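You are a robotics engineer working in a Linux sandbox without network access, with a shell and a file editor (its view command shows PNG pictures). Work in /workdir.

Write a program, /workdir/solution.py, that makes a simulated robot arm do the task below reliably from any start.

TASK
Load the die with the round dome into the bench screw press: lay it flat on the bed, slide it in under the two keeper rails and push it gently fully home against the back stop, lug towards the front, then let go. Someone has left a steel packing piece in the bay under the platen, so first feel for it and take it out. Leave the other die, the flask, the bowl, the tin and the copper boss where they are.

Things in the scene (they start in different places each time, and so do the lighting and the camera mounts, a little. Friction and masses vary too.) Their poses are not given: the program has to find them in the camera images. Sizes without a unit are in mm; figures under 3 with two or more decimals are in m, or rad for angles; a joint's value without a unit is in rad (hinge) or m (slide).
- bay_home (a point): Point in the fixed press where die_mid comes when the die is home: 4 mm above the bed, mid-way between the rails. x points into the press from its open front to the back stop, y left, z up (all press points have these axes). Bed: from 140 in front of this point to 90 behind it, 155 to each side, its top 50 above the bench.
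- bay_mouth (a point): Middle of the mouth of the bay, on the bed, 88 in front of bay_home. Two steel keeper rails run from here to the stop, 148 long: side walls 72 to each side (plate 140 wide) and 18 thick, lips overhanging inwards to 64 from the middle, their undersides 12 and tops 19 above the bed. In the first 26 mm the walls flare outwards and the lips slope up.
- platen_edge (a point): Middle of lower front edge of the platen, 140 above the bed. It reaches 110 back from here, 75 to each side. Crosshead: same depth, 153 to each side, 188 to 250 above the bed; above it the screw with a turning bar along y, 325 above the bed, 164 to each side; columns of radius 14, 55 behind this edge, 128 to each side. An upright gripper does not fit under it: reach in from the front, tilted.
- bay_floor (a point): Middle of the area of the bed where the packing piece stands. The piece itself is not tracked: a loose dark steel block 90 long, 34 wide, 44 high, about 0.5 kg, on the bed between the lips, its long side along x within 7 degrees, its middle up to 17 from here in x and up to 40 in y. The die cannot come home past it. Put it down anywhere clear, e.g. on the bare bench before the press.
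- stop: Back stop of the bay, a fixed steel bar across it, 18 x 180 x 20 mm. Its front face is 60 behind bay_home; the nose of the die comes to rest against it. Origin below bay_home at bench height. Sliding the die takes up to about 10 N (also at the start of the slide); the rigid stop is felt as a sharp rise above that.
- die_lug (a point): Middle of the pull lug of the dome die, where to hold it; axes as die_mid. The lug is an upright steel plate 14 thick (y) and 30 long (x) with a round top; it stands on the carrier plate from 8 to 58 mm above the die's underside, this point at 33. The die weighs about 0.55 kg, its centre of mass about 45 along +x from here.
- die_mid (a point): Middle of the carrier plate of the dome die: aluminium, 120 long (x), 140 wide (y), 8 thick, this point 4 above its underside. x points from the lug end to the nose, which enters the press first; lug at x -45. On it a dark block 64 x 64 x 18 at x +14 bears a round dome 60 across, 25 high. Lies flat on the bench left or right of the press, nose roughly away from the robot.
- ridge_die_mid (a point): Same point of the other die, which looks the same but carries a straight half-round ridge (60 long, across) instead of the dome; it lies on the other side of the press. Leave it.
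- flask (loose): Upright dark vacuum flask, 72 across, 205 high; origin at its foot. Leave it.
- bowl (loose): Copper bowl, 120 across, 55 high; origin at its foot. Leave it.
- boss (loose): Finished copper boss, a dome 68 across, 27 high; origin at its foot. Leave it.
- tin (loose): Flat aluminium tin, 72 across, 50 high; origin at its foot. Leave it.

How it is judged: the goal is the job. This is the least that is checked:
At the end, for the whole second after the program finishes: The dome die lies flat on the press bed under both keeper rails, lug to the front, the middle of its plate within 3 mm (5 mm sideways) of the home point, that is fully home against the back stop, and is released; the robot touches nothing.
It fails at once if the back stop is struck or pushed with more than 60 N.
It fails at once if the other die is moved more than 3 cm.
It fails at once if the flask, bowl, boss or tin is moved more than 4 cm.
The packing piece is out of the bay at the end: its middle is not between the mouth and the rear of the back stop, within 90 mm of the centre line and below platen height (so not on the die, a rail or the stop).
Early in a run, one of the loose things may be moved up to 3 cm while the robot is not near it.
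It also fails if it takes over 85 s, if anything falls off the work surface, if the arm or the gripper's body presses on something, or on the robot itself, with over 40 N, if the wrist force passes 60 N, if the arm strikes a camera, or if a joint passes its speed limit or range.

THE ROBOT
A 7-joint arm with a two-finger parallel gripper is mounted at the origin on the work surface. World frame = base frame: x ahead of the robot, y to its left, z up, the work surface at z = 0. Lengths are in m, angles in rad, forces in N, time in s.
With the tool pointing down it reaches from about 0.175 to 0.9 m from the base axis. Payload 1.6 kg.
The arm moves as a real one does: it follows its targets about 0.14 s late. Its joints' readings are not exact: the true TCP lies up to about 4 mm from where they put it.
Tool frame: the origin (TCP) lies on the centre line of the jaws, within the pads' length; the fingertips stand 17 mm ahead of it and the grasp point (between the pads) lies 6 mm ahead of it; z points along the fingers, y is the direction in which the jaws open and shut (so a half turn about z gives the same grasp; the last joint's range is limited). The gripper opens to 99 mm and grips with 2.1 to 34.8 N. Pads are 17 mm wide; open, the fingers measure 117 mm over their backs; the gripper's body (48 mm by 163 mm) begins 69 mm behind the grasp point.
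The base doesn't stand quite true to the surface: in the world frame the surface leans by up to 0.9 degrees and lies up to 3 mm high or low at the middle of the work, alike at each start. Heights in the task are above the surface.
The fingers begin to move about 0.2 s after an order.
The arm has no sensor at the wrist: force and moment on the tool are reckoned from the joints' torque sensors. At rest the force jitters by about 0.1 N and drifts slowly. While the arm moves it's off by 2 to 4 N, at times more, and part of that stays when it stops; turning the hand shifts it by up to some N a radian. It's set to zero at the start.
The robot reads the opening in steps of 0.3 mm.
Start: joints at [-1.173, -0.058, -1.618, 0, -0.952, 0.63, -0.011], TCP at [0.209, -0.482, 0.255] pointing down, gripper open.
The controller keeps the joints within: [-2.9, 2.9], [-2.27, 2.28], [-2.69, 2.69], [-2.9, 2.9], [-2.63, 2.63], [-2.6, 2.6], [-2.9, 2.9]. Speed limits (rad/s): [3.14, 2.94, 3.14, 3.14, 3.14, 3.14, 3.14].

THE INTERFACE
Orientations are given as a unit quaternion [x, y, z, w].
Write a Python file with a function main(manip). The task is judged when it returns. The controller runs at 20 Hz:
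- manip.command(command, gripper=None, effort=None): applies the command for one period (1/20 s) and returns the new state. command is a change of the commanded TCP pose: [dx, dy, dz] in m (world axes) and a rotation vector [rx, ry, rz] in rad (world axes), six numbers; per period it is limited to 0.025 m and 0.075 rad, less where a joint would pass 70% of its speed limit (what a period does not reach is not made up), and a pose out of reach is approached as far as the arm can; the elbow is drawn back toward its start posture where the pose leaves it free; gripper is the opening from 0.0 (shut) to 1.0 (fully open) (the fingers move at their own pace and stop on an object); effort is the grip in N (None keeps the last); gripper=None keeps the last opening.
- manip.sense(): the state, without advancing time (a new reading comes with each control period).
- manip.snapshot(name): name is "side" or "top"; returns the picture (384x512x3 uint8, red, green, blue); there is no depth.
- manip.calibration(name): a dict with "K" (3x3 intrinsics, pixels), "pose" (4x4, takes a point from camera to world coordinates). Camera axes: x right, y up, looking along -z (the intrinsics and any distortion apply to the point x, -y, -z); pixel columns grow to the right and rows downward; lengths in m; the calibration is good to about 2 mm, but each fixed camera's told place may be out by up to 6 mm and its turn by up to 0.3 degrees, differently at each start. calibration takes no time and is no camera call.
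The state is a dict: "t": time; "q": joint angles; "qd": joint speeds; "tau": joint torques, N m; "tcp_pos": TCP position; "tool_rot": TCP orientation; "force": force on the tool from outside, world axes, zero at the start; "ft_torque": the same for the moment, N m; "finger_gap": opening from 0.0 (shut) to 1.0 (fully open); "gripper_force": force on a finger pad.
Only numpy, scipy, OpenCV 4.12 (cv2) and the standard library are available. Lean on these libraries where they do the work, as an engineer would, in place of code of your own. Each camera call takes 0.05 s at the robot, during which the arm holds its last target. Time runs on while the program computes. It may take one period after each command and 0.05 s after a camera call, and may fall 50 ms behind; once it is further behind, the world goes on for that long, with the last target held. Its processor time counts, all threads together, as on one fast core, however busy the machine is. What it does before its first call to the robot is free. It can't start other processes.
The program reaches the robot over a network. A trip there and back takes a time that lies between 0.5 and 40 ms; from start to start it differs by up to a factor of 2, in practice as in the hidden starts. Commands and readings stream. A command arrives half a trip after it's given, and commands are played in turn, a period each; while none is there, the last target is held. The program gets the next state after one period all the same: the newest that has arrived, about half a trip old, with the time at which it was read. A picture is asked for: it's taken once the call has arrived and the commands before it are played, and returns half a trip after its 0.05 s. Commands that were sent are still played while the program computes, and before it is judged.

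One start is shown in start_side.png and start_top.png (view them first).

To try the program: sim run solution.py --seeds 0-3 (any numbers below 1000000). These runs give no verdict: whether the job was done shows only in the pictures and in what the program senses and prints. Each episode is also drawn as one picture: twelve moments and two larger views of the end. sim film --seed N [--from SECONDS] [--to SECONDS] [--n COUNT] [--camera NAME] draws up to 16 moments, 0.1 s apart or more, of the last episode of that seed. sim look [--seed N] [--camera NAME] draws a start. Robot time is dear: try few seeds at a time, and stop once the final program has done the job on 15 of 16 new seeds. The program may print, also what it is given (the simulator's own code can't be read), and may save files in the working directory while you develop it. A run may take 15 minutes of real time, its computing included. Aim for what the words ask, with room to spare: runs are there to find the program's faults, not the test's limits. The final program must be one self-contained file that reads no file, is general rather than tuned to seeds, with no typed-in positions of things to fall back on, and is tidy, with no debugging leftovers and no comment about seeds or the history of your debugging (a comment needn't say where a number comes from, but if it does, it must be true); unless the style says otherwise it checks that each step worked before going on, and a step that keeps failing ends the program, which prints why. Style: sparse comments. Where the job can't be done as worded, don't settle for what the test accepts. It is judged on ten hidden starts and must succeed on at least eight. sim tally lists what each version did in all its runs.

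```bash
cd /workdir; ls -la; sim --help; nproc; python3 -c "import cv2,scipy;print(cv2.__version__,scipy.__version__)"
```

View /workdir/start_side.png

View /workdir/start_top.png

```text
total 548
drwxr-xr-x  3 agent agent   4096 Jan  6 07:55 .
drwxr-xr-x 23 root  root    4096 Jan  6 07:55 ..
drwxr-xr-x  2 agent agent   4096 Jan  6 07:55 pics
-rw-r--r--  1 agent agent 298844 Jan  1  1970 start_side.png
-rw-r--r--  1 agent agent 248777 Jan  1  1970 start_top.png
usage: sim [-h] {run,look,film,tally} ...

positional arguments:
  {run,look,film,tally}

options:
  -h, --help            show this help message and exit
4
4.12.0 1.16.1
```

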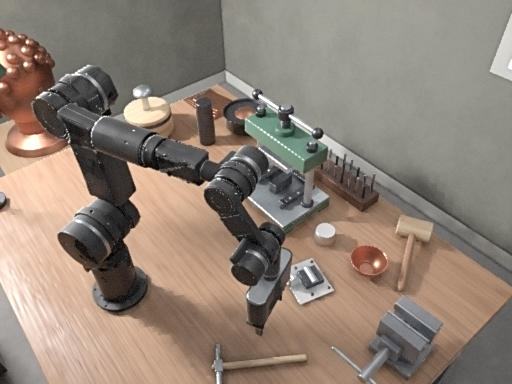

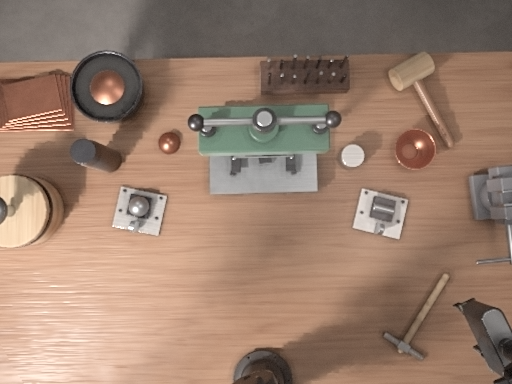

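```bash
cd /workdir; for c in run look film tally; do sim $c --help; done; ls pics; sim look --seed 1; sim tally; python3 -c "import matplotlib" 
```

```text
usage: sim run [-h] [--seeds SEEDS] [--film] program

positional arguments:
  program

options:
  -h, --help     show this help message and exit
  --seeds SEEDS
  --film
usage: sim look [-h] [--seed SEED] [--camera CAMERA]

options:
  -h, --help       show this help message and exit
  --seed SEED
  --camera CAMERA
usage: sim film [-h] [--seed SEED] [--from START] [--to STOP] [--n N]
                [--camera CAMERA]

options:
  -h, --help       show this help message and exit
  --seed SEED
  --from START
  --to STOP
  --n N
  --camera CAMERA
usage: sim tally [-h] [program]

positional arguments:
  program

options:
  -h, --help  show this help message and exit
picture: /workdir/pics/look_1.png
no runs yet
Traceback (most recent call last):
  File "<string>", line 1, in <module>
    import matplotlib
ModuleNotFoundError: No module named 'matplotlib'
```

View /workdir/pics/look_1.png

```bash
cd /workdir; mkdir -p data; cat > grab.py <<'E'
import numpy as np, pickle, os, glob
def main(m):
    n=len(glob.glob('data/g*.pkl'))
    d={c:(m.snapshot(c),m.calibration(c)) for c in('top','side')}
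    s=m.sense()
    print(s); print(d['top'][1],d['side'][1])
    pickle.dump((d,s),open('data/g%d_%d.pkl'%(n,os.getpid()),'wb'))
E
time sim run grab.py --seeds 0; ls data pics; python3 -c "
import cv2;print(cv2.imread('pics/look_1.png').shape)"
```

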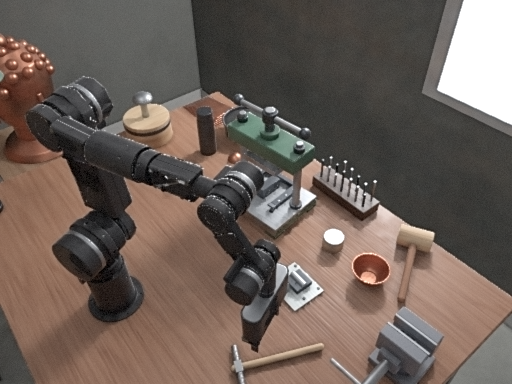

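```text
seed 0: ran (1.46 s)
  peaks (forces smoothed over 0.04 s; joint_speed as a share of its limit): {'wrist_N': 0.01, 'joint_speed': 0.0}
  printed:
    {'t': 0.15, 'q': array([-1.17330119e+00, -5.75957245e-02, -1.61848902e+00,  5.63437812e-05,
           -9.51948980e-01,  6.29802484e-01, -1.13006917e-02]), 'qd': array([-0.00074499,  0.00015025, -0.00158315, -0.00060743, -0.00094723,
           -0.00050211,  0.00154938]), 'tau': array([ 1.11435624e-01, -2.07170429e+01,  2.10599473e+01, -5.37162896e-01,
            1.47006274e+00,  6.40298964e-05, -5.52159033e-03]), 'tcp_pos': array([ 0.2085613 , -0.48135825,  0.25503359]), 'tool_rot': array([ 5.48860014e-01,  8.35914115e-01,  3.17050969e-04, -4.20715762e-04]), 'force': array([-0.01628096,  0.06062957, -0.05816227]), 'ft_torque': array([ 0.00053172, -0.00389175, -0.00625044]), 'gripper_force': 0.0, 'finger_gap': 1.0002421307506055}
    {'K': array([[434.51208865,   0.        , 253.20886969],
           [  0.        , 434.51208865, 188.20282043],
           [  0.        ,   0.        ,   1.        ]]), 'pose': array([[-0.00733779,  0.99771896, -0.06710458,  0.4780759 ],
           [-0.99994718, -0.00683808,  0.0076734 , -0.00411195],
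           [ 0.00719703,  0.06715734,  0.99771644,  1.27104945],
           [ 0.        ,  0.        ,  0.        ,  1.        ]])} {'K': array([[453.07459085,   0.        , 252.52795072],
           [  0.        , 453.07459085, 189.53772241],
           [  0.        ,   0.        ,   1.        ]]), 'pose': array([[ 0.7967358 ,  0.41118891, -0.44287215, -0.14025022],
           [-0.60429705,  0.54946726, -0.57698424, -0.91646716],
           [ 0.00609422,  0.72733033,  0.68626048,  1.20681012],
           [ 0.        ,  0.        ,  0.        ,  1.        ]])}
1 run
data:
g0_972.pkl

pics:
look_1.png
(384, 512, 3)

real	0m5.997s
user	0m0.093s
sys	0m0.005s
```

```bash
cd /workdir; rm data/*; cat > grab.py <<'E'
import numpy as np, pickle, os, glob
def main(m):
    d={c:([m.snapshot(c) for _ in range(2)],m.calibration(c)) for c in('top','side')}
    k=int(abs(d['top'][1]['pose'][0,3])*1e6)
    print(k)
    pickle.dump(d,open('data/g%d.pkl'%k,'wb'))
E
sim run grab.py --seeds 0-15 > grab.log; python3 - <<'E'
import re,os,pickle,numpy as np,cv2
t=open('grab.log').read()
for s,k in re.findall(r'seed (\d+):.*?printed:\s+(\d+)',t,re.S): os.rename(f'data/g{k}.pkl',f'data/s{s}.pkl')
D=[pickle.load(open(f'data/s{i}.pkl','rb')) for i in range(16)]
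for c in('top','side'):
    ims=[d[c][0][0] for d in D]
    cv2.imwrite(f'm_{c}.png',np.vstack([np.hstack(ims[i*4:i*4+4]) for i in range(4)])[...,::-1])
for d in D: print(d['top'][1]['pose'][:3,3].round(3),d['top'][1]['K'][[0,0,1],[0,2,2]].round(1),d['side'][1]['pose'][:3,3].round(3),np.std(d['top'][0][0].astype(float)-d['top'][0][1]))
E
ls pics
```

View /workdir/m_top.png

View /workdir/m_side.png

```text
[ 0.478 -0.004  1.271] [434.5 253.2 188.2] [-0.14  -0.916  1.207] 1.8587108603402787
[0.461 0.007 1.292] [434.5 253.2 188.2] [-0.141 -0.902  1.221] 1.8567180241488987
[0.472 0.024 1.297] [434.5 253.2 188.2] [-0.144 -0.898  1.243] 2.0817838920315213
[0.485 0.007 1.298] [434.5 253.2 188.2] [-0.161 -0.893  1.207] 1.9044779310702191
[ 0.462 -0.007  1.296] [434.5 253.2 188.2] [-0.125 -0.929  1.236] 1.9070509160702336
[0.471 0.018 1.283] [434.5 253.2 188.2] [-0.158 -0.905  1.227] 2.0111163978129567
[ 0.498 -0.008  1.286] [434.5 253.2 188.2] [-0.14  -0.916  1.22 ] 2.173406031896879
[ 0.457 -0.003  1.276] [434.5 253.2 188.2] [-0.159 -0.921  1.227] 1.8622179051437167
[0.493 0.015 1.288] [434.5 253.2 188.2] [-0.126 -0.915  1.245] 2.152765773836183
[0.471 0.006 1.297] [434.5 253.2 188.2] [-0.127 -0.9    1.229] 1.8466202266284513
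[ 0.497 -0.003  1.302] [434.5 253.2 188.2] [-0.123 -0.897  1.246] 2.114099388412097
[ 0.468 -0.002  1.303] [434.5 253.2 188.2] [-0.133 -0.918  1.249] 1.7919032212181707
[0.48  0.013 1.285] [434.5 253.2 188.2] [-0.157 -0.897  1.239] 1.8097616852611722
[0.495 0.004 1.299] [434.5 253.2 188.2] [-0.154 -0.91   1.237] 1.9438006534767167
[0.492 0.006 1.289] [434.5 253.2 188.2] [-0.149 -0.92   1.225] 2.061878638557504
[0.468 0.011 1.297] [434.5 253.2 188.2] [-0.145 -0.905  1.237] 1.8012270697936357
look_1.png
```

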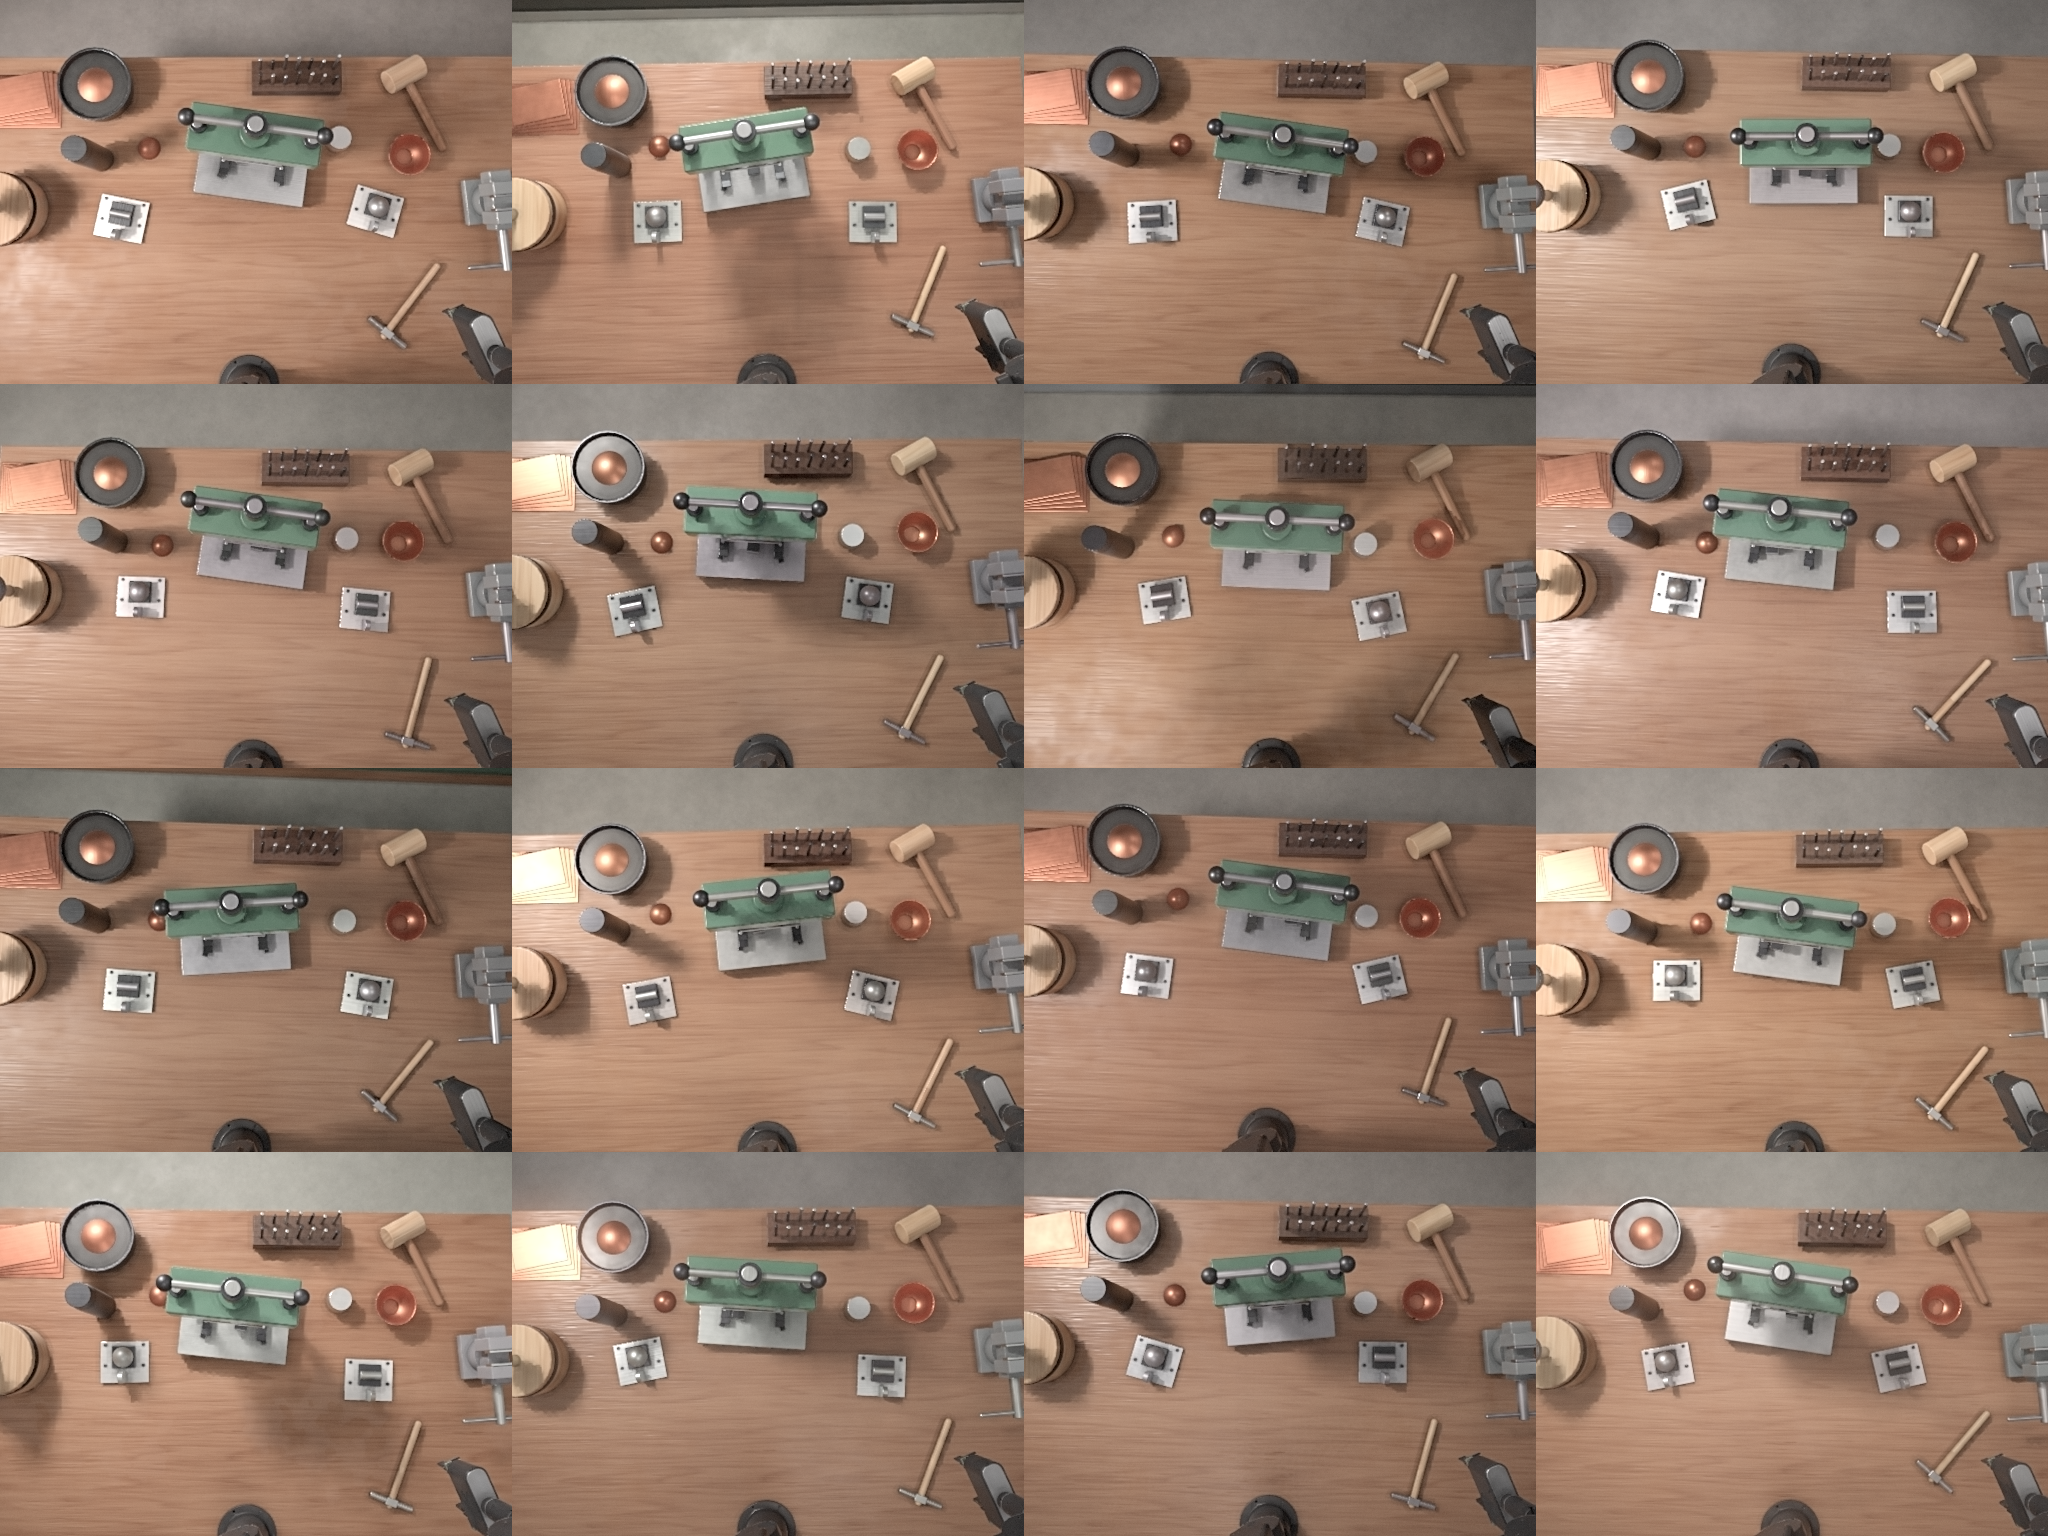

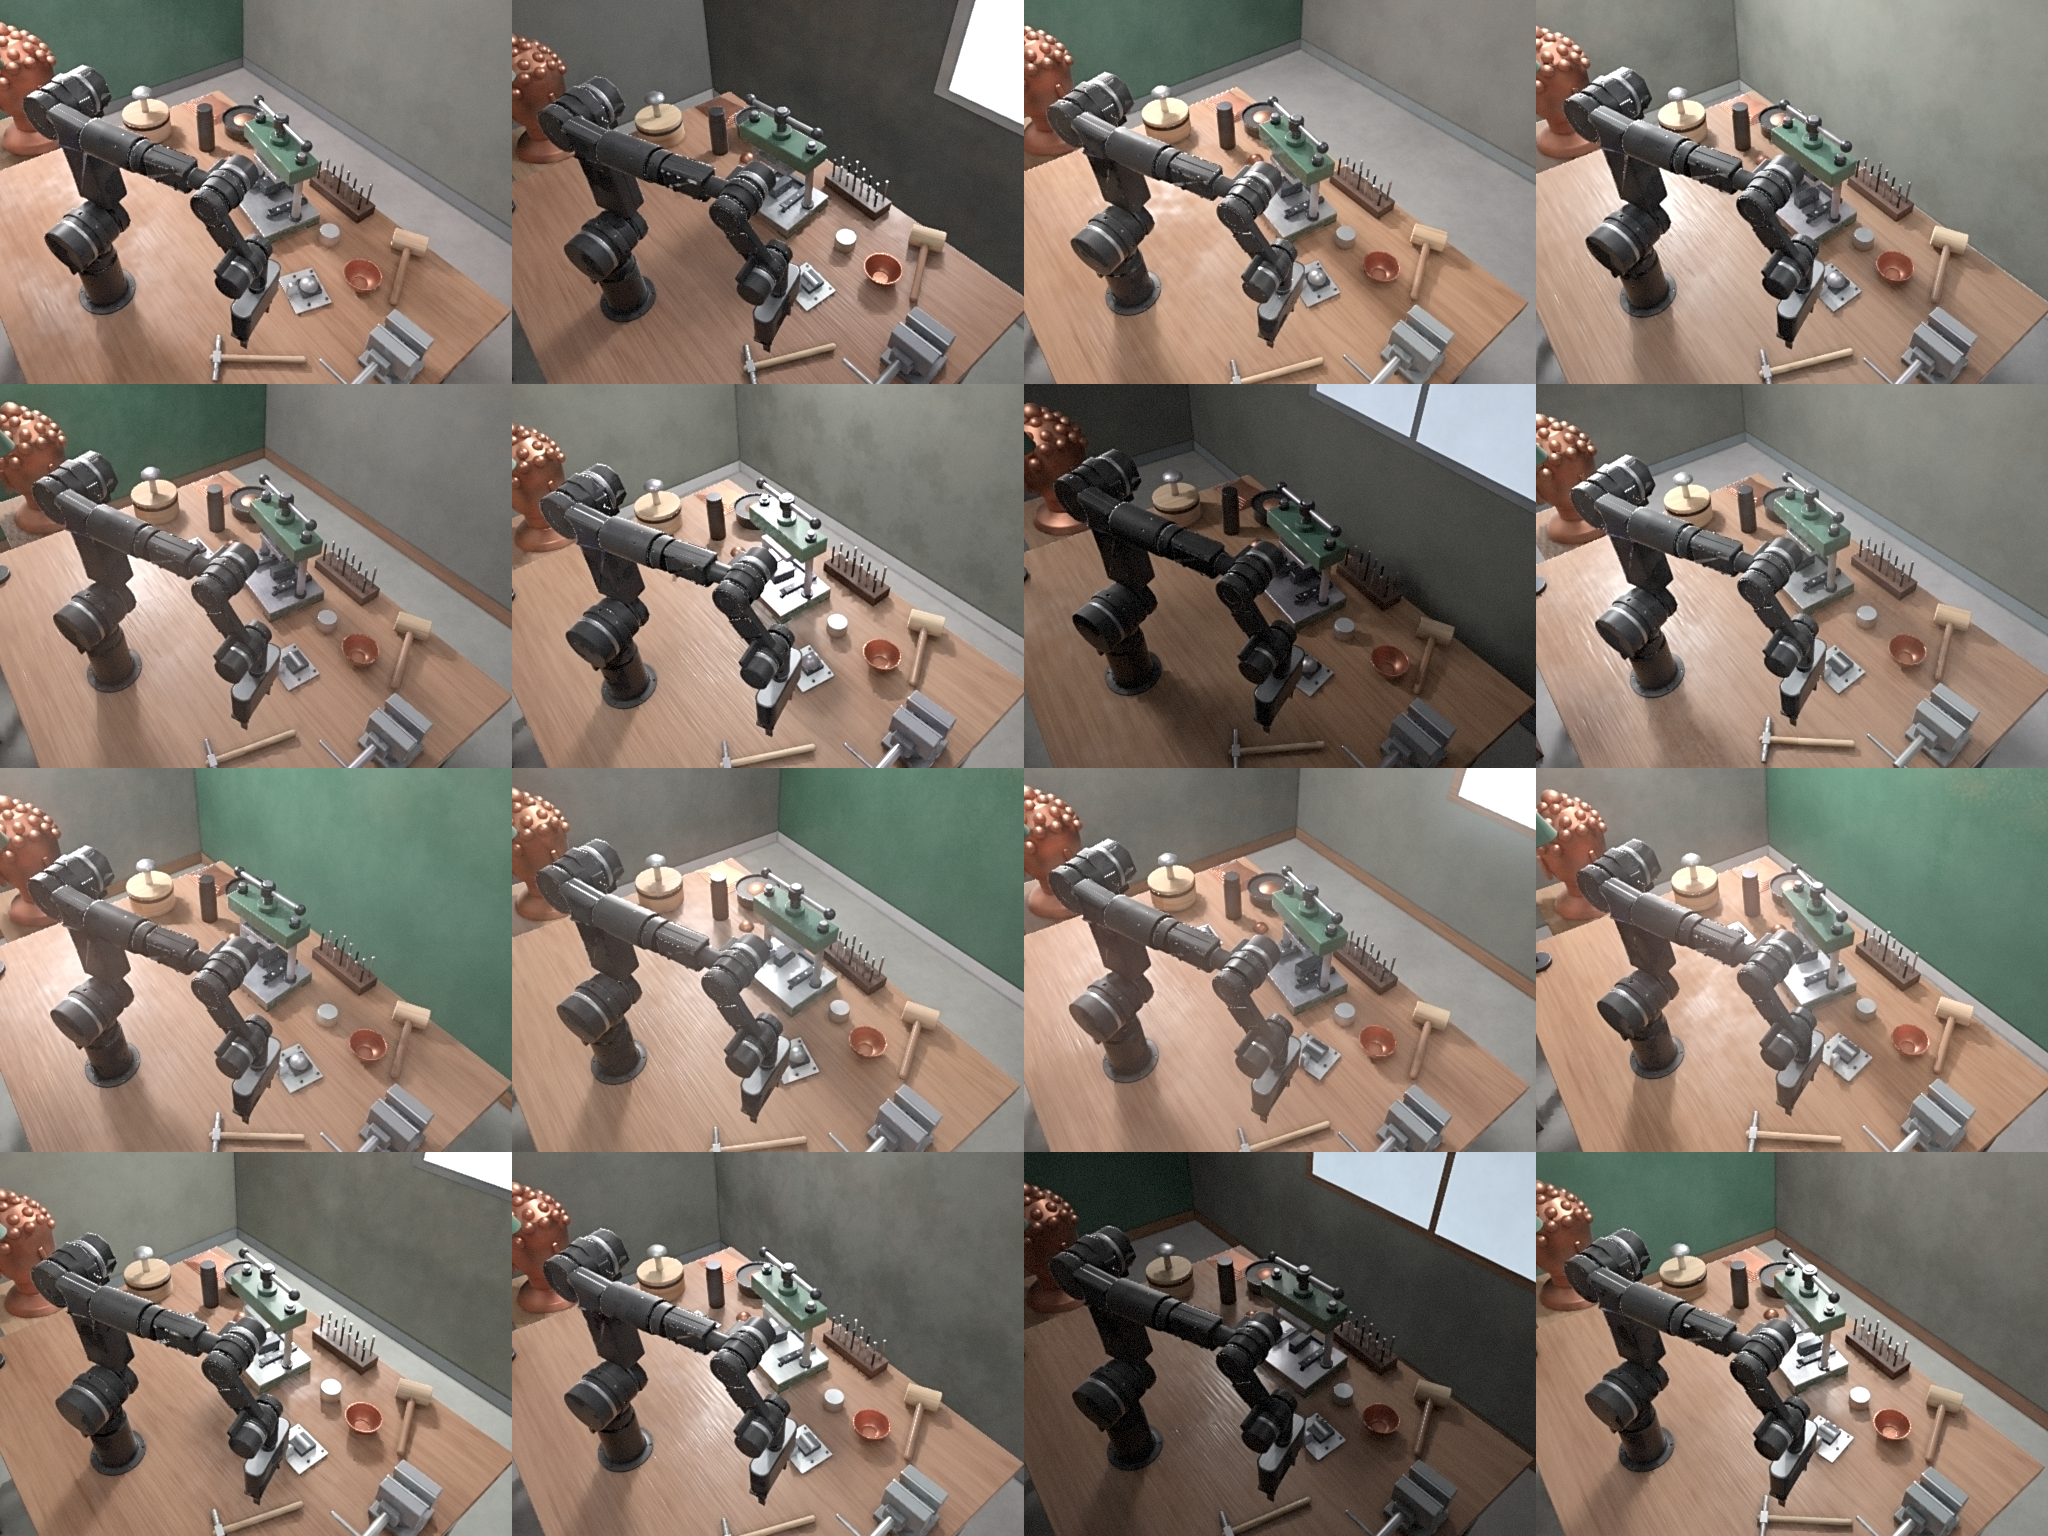

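```bash
cd /workdir; cat > vis.py <<'E'
import cv2
import numpy as np
from scipy import ndimage, optimize

BED_Z = 0.050
BED_FRONT, BED_HALF = -0.140, 0.155
HEAD_Z, HEAD_HALF = BED_Z + 0.250, 0.153
PLATE = (0.060, 0.070, 0.008)


class Failure(Exception):
    pass


def rot2(a):
    return np.array([[np.cos(a), -np.sin(a)], [np.sin(a), np.cos(a)]])


class View:
    def __init__(self, image, calib):
        self.rgb = image.astype(np.float32)
        self.K, self.pose = np.array(calib["K"]), np.array(calib["pose"])
        r, g, b = cv2.split(self.rgb)
        self.grey = (r + g + b) / 3
        self.warmth = r - (g + b) / 2
        self.green = g - np.maximum(r, b)

    def pixels(self, xy, z):
        p = np.concatenate([xy, np.broadcast_to(z, xy.shape[:-1])[..., None]], -1)
        c = (p - self.pose[:3, 3]) @ self.pose[:3, :3] * [1, -1, -1]
        return (c @ self.K.T)[..., :2] / c[..., 2:]

    def on_plane(self, uv, z):
        rays = np.c_[uv, np.ones(len(uv))] @ np.linalg.inv(self.K).T * [1, -1, -1] @ self.pose[:3, :3].T
        eye = self.pose[:3, 3]
        return (eye + rays * (z - eye[2]) / rays[:, 2:])[:, :2]

    def sample(self, channel, pose, xy, z):
        uv = self.pixels(xy @ rot2(pose[2]).T + pose[:2], z)
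        return ndimage.map_coordinates(channel, [uv[..., 1], uv[..., 0]], order=1, mode="nearest")

    def boxes(self, mask, z):
        """Bounding rectangles of the blobs: (x, y, yaw), size along x and y."""
        contours, _ = cv2.findContours(mask.astype(np.uint8), cv2.RETR_EXTERNAL, cv2.CHAIN_APPROX_NONE)
        for c in contours:
            if cv2.contourArea(c) > 400:
                xy = self.on_plane(c[:, 0], z).astype(np.float32)
                centre, size, deg = cv2.minAreaRect(xy)
                turns = round(deg / 90)
                yield np.array([*centre, np.radians(deg - 90 * turns)]), size[::-1] if turns % 2 else size

    def fit_edges(self, channel, pose, edges, z):
        """Refine (x, y, yaw) so that the channel rises outwards across each edge (from, to, normal)."""
        pts = np.vstack([np.linspace(a, b, 24) for a, b, _ in edges])
        normals = np.repeat([n for _, _, n in edges], 24, 0).astype(float)
        for reach in (0.016, 0.009, 0.009):
            s = np.arange(-reach, reach, 0.0005)
            profile = self.sample(channel, pose, pts[:, None] + s[:, None] * normals[:, None], z)
            shift = s[ndimage.gaussian_filter1d(profile, 4, axis=1, order=1, mode="nearest").argmax(1)]
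            seen = (pts + shift[:, None] * normals) @ rot2(pose[2]).T + pose[:2]
            fit = optimize.least_squares(
                lambda p: 1000 * (((seen - p[:2]) @ rot2(p[2]) - pts) * normals).sum(1),
                pose, loss="soft_l1", f_scale=0.7)
            pose = fit.x
        return pose, fit.fun
E
cat > tv.py <<'E'
from vis import *
import pickle
def rect(v,pose,z,xr,yr,res):
    X,Y=np.meshgrid(np.arange(xr[1],xr[0],-res),np.arange(yr[1],yr[0],-res),indexing='ij')
    uv=v.pixels(np.stack([X,Y],-1)@rot2(pose[2]).T+pose[:2],z).astype(np.float32)
    return cv2.remap(v.rgb,uv[...,0],uv[...,1],cv2.INTER_CUBIC).clip(0,255).astype(np.uint8)
A=[];B=[];M=[];S=[]
for i in range(16):
    d=pickle.load(open(f'data/s{i}.pkl','rb'))
    v=View(np.mean(d['top'][0],0),d['top'][1])
    vs=View(np.mean(d['side'][0],0),d['side'][1])
    m=cv2.morphologyEx((v.green>8).astype(np.uint8),cv2.MORPH_CLOSE,np.ones((15,15)))
    h,size=min(v.boxes(m,HEAD_Z),key=lambda b:abs(b[1][0]-.11)+abs(b[1][1]-.306))
    E=[((-.14,-.14),(-.14,.14),(-1,0)),((-.13,.155),(-.07,.155),(0,1)),((-.13,-.155),(-.07,-.155),(0,-1))]
    ch=v.warmth/v.grey
    p,r=v.fit_edges(v.warmth,h,E,BED_Z)
    print(i,np.round(size,3),p.round(4),((h[:2]-p[:2])@rot2(p[2])*1000).round(1),np.degrees(h[2]-p[2]).round(2),np.median(abs(r)).round(2),[np.median(x).round(1) for x in r.reshape(3,-1)])
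    A.append(rect(v,p,BED_Z,(-.17,.03),(-.18,.18),.001))
    S.append(rect(vs,p,BED_Z+.044,(-.17,.1),(-.18,.18),.001))
    m=cv2.morphologyEx((ch<.12).astype(np.uint8),cv2.MORPH_OPEN,np.ones((3,3)))
    M.append(m*255)
    for q,size in v.boxes(m,.008):
        if abs(size[0]-.12)<.02 and abs(size[1]-.14)<.02:
            E=[((-.06,-.06),(-.06,.06),(-1,0)),((.06,-.06),(.06,.06),(1,0)),((-.05,.07),(.05,.07),(0,1)),((-.05,-.07),(.05,-.07),(0,-1))]
            q,r=v.fit_edges(v.warmth,q,E,.008)
            print('    ',np.round(size,3),q.round(4),np.median(abs(r)).round(2),[np.median(x).round(1) for x in r.reshape(4,-1)])
            B.append(rect(v,q,.026,(-.08,.08),(-.09,.09),.0008))
def mos(L,n,f):
    L=L+[L[0]*0]*(-len(L)%n)
    im=np.vstack([np.hstack(L[i:i+n]) for i in range(0,len(L),n)])
    cv2.imwrite(f,im[...,::-1] if im.ndim==3 else im)
mos(A,4,'a.png');mos(B,8,'b.png');mos(M,4,'m.png');mos(S,4,'s.png')
E
python3 tv.py
```

View /workdir/a.png

View /workdir/b.png

View /workdir/s.png

```text
0 [0.107 0.298] [ 0.6665 -0.0174 -0.1491] [-2.4  2. ] -0.19 1.0 [np.float64(-0.0), np.float64(1.0), np.float64(1.0)]
     [0.12  0.142] [ 0.4781  0.3698 -0.1966] 0.5 [np.float64(0.0), np.float64(0.0), np.float64(-0.0), np.float64(-0.0)]
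     [0.118 0.139] [ 0.4955 -0.3676 -0.2975] 1.92 [np.float64(1.9), np.float64(1.1), np.float64(2.5), np.float64(2.1)]
1 [0.109 0.297] [0.6509 0.0455 0.136 ] [-0.1 -0.4] -0.11 0.45 [np.float64(0.1), np.float64(0.5), np.float64(0.5)]
     [0.115 0.136] [ 0.4555 -0.3126 -0.023 ] 1.02 [np.float64(1.0), np.float64(1.0), np.float64(1.0), np.float64(1.2)]
     [0.118 0.138] [0.4684 0.3208 0.021 ] 1.04 [np.float64(1.2), np.float64(1.0), np.float64(1.2), np.float64(1.3)]
2 [0.106 0.297] [ 0.65   -0.0153 -0.1229] [-2.1  1.5] -0.04 0.99 [np.float64(0.0), np.float64(2.0), np.float64(1.0)]
     [0.119 0.14 ] [0.4637 0.3499 0.0752] 1.58 [np.float64(1.1), np.float64(1.0), np.float64(2.1), np.float64(2.4)]
     [0.118 0.14 ] [ 0.4729 -0.3301 -0.2074] 1.63 [np.float64(1.3), np.float64(1.1), np.float64(2.4), np.float64(2.1)]
3 [0.106 0.298] [ 0.6343 -0.0246  0.0254] [0.3 1.6] 0.45 1.46 [np.float64(-0.0), np.float64(1.5), np.float64(1.5)]
     [0.115 0.14 ] [ 0.4665 -0.3408  0.0065] 1.69 [np.float64(1.4), np.float64(1.2), np.float64(2.8), np.float64(2.0)]
     [0.12  0.141] [0.4851 0.3113 0.2791] 1.45 [np.float64(1.0), np.float64(1.4), np.float64(1.6), np.float64(1.4)]
4 [0.105 0.295] [ 6.731e-01  3.000e-04 -1.298e-01] [-2.3  1.4] -0.05 0.49 [np.float64(0.0), np.float64(0.5), np.float64(0.5)]
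     [0.117 0.138] [ 0.4606 -0.3224 -0.0824] 1.03 [np.float64(1.0), np.float64(1.0), np.float64(2.5), np.float64(1.5)]
     [0.115 0.14 ] [ 0.4904  0.3397 -0.0224] 1.01 [np.float64(0.5), np.float64(0.5), np.float64(1.9), np.float64(1.6)]
5 [0.109 0.297] [ 0.6703  0.0245 -0.0687] [-2.6  1.8] 0.11 0.5 [np.float64(0.1), np.float64(0.5), np.float64(0.5)]
     [0.121 0.14 ] [0.4441 0.37   0.2011] 1.45 [np.float64(1.5), np.float64(1.5), np.float64(1.0), np.float64(1.5)]
     [0.119 0.142] [ 0.4645 -0.3102 -0.1666] 1.5 [np.float64(1.5), np.float64(1.1), np.float64(1.5), np.float64(1.5)]
6 [0.107 0.295] [ 0.6551 -0.0147 -0.0352] [-2.1  3.1] -0.06 0.75 [np.float64(0.0), np.float64(1.0), np.float64(1.3)]
     [0.118 0.14 ] [ 0.4399 -0.3155  0.2225] 2.07 [np.float64(1.7), np.float64(1.7), np.float64(2.3), np.float64(2.4)]
     [0.118 0.138] [0.4785 0.3135 0.1756] 1.57 [np.float64(1.3), np.float64(1.1), np.float64(1.9), np.float64(1.9)]
7 [0.107 0.297] [ 0.6601  0.0298 -0.0787] [-3.9  2.1] -0.25 0.51 [np.float64(0.0), np.float64(0.5), np.float64(0.5)]
     [0.118 0.142] [ 0.4556 -0.3465  0.0295] 1.5 [np.float64(1.3), np.float64(1.0), np.float64(2.5), np.float64(2.0)]
     [0.12  0.142] [ 0.4859  0.3353 -0.1294] 1.01 [np.float64(0.5), np.float64(0.8), np.float64(0.1), np.float64(2.2)]
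8 [0.107 0.299] [0.6474 0.0364 0.0839] [-1.8  1.6] -0.11 1.02 [np.float64(-0.0), np.float64(1.5), np.float64(1.5)]
     [0.12  0.142] [ 0.4509 -0.3618 -0.1354] 2.03 [np.float64(1.3), np.float64(1.6), np.float64(2.2), np.float64(2.3)]
     [0.12  0.142] [ 0.4483  0.3349 -0.0552] 1.5 [np.float64(0.9), np.float64(1.0), np.float64(2.3), np.float64(2.0)]
9 [0.107 0.296] [ 0.6806 -0.0143  0.081 ] [-0.9  1.5] 0.3 0.98 [np.float64(0.0), np.float64(1.0), np.float64(1.0)]
     [0.117 0.137] [0.4493 0.3379 0.171 ] 1.75 [np.float64(1.3), np.float64(1.4), np.float64(1.9), np.float64(2.1)]
     [0.117 0.139] [ 0.447  -0.318  -0.2603] 1.87 [np.float64(1.7), np.float64(1.2), np.float64(2.4), np.float64(2.1)]
10 [0.105 0.296] [ 0.6781 -0.0235 -0.1082] [-2.7  0.1] -0.3 0.5 [np.float64(0.0), np.float64(0.5), np.float64(1.0)]
     [0.118 0.139] [ 0.4735 -0.3246  0.2525] 1.54 [np.float64(1.5), np.float64(1.5), np.float64(2.0), np.float64(2.0)]
     [0.12  0.141] [ 0.4675  0.3658 -0.1116] 1.04 [np.float64(1.0), np.float64(0.5), np.float64(1.5), np.float64(1.5)]
11 [0.106 0.296] [ 0.6286 -0.0009 -0.1395] [0.5 2.6] 0.01 0.52 [np.float64(-0.0), np.float64(1.3), np.float64(0.5)]
     [0.118 0.137] [ 0.4735 -0.3553  0.1653] 1.91 [np.float64(1.7), np.float64(1.8), np.float64(2.0), np.float64(2.1)]
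     [0.116 0.138] [0.4889 0.3445 0.006 ] 1.02 [np.float64(0.5), np.float64(0.0), np.float64(1.0), np.float64(1.5)]
12 [0.107 0.297] [ 0.6432  0.0389 -0.0981] [-1.8  1.3] -0.1 0.5 [np.float64(0.1), np.float64(0.5), np.float64(0.5)]
     [0.119 0.136] [ 0.4465 -0.3502 -0.0333] 1.73 [np.float64(1.3), np.float64(1.2), np.float64(2.1), np.float64(2.0)]
     [0.12  0.137] [0.4957 0.3646 0.0188] 1.07 [np.float64(1.5), np.float64(1.5), np.float64(1.0), np.float64(1.0)]
13 [0.109 0.296] [ 0.678   0.0311 -0.0721] [-2.4  2.3] 0.12 1.01 [np.float64(0.0), np.float64(1.3), np.float64(1.5)]
     [0.12  0.141] [ 0.449  -0.3422 -0.0655] 2.01 [np.float64(1.8), np.float64(1.9), np.float64(2.1), np.float64(2.2)]
     [0.122 0.142] [0.4996 0.3717 0.1854] 1.53 [np.float64(1.5), np.float64(1.9), np.float64(2.1), np.float64(1.1)]
14 [0.104 0.295] [ 0.6694 -0.0057  0.1105] [0.3 1.3] 0.19 1.0 [np.float64(-0.0), np.float64(1.0), np.float64(1.5)]
     [0.118 0.14 ] [ 0.4774 -0.322   0.0006] 1.75 [np.float64(1.5), np.float64(1.5), np.float64(1.9), np.float64(1.9)]
     [0.121 0.14 ] [ 0.4643  0.3486 -0.2619] 1.6 [np.float64(1.4), np.float64(1.5), np.float64(1.9), np.float64(1.6)]
15 [0.106 0.295] [ 0.6639  0.0282 -0.136 ] [-0.2  1.8] 0.23 0.96 [np.float64(-0.0), np.float64(1.0), np.float64(1.0)]
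     [0.117 0.138] [ 0.4727 -0.3109  0.2403] 1.77 [np.float64(1.6), np.float64(1.8), np.float64(1.8), np.float64(1.8)]
     [0.119 0.137] [0.4666 0.3718 0.2066] 1.45 [np.float64(1.8), np.float64(1.5), np.float64(1.4), np.float64(1.4)]
/workdir/tv.py:15: RuntimeWarning: invalid value encountered in divide
  ch=v.warmth/v.grey
```

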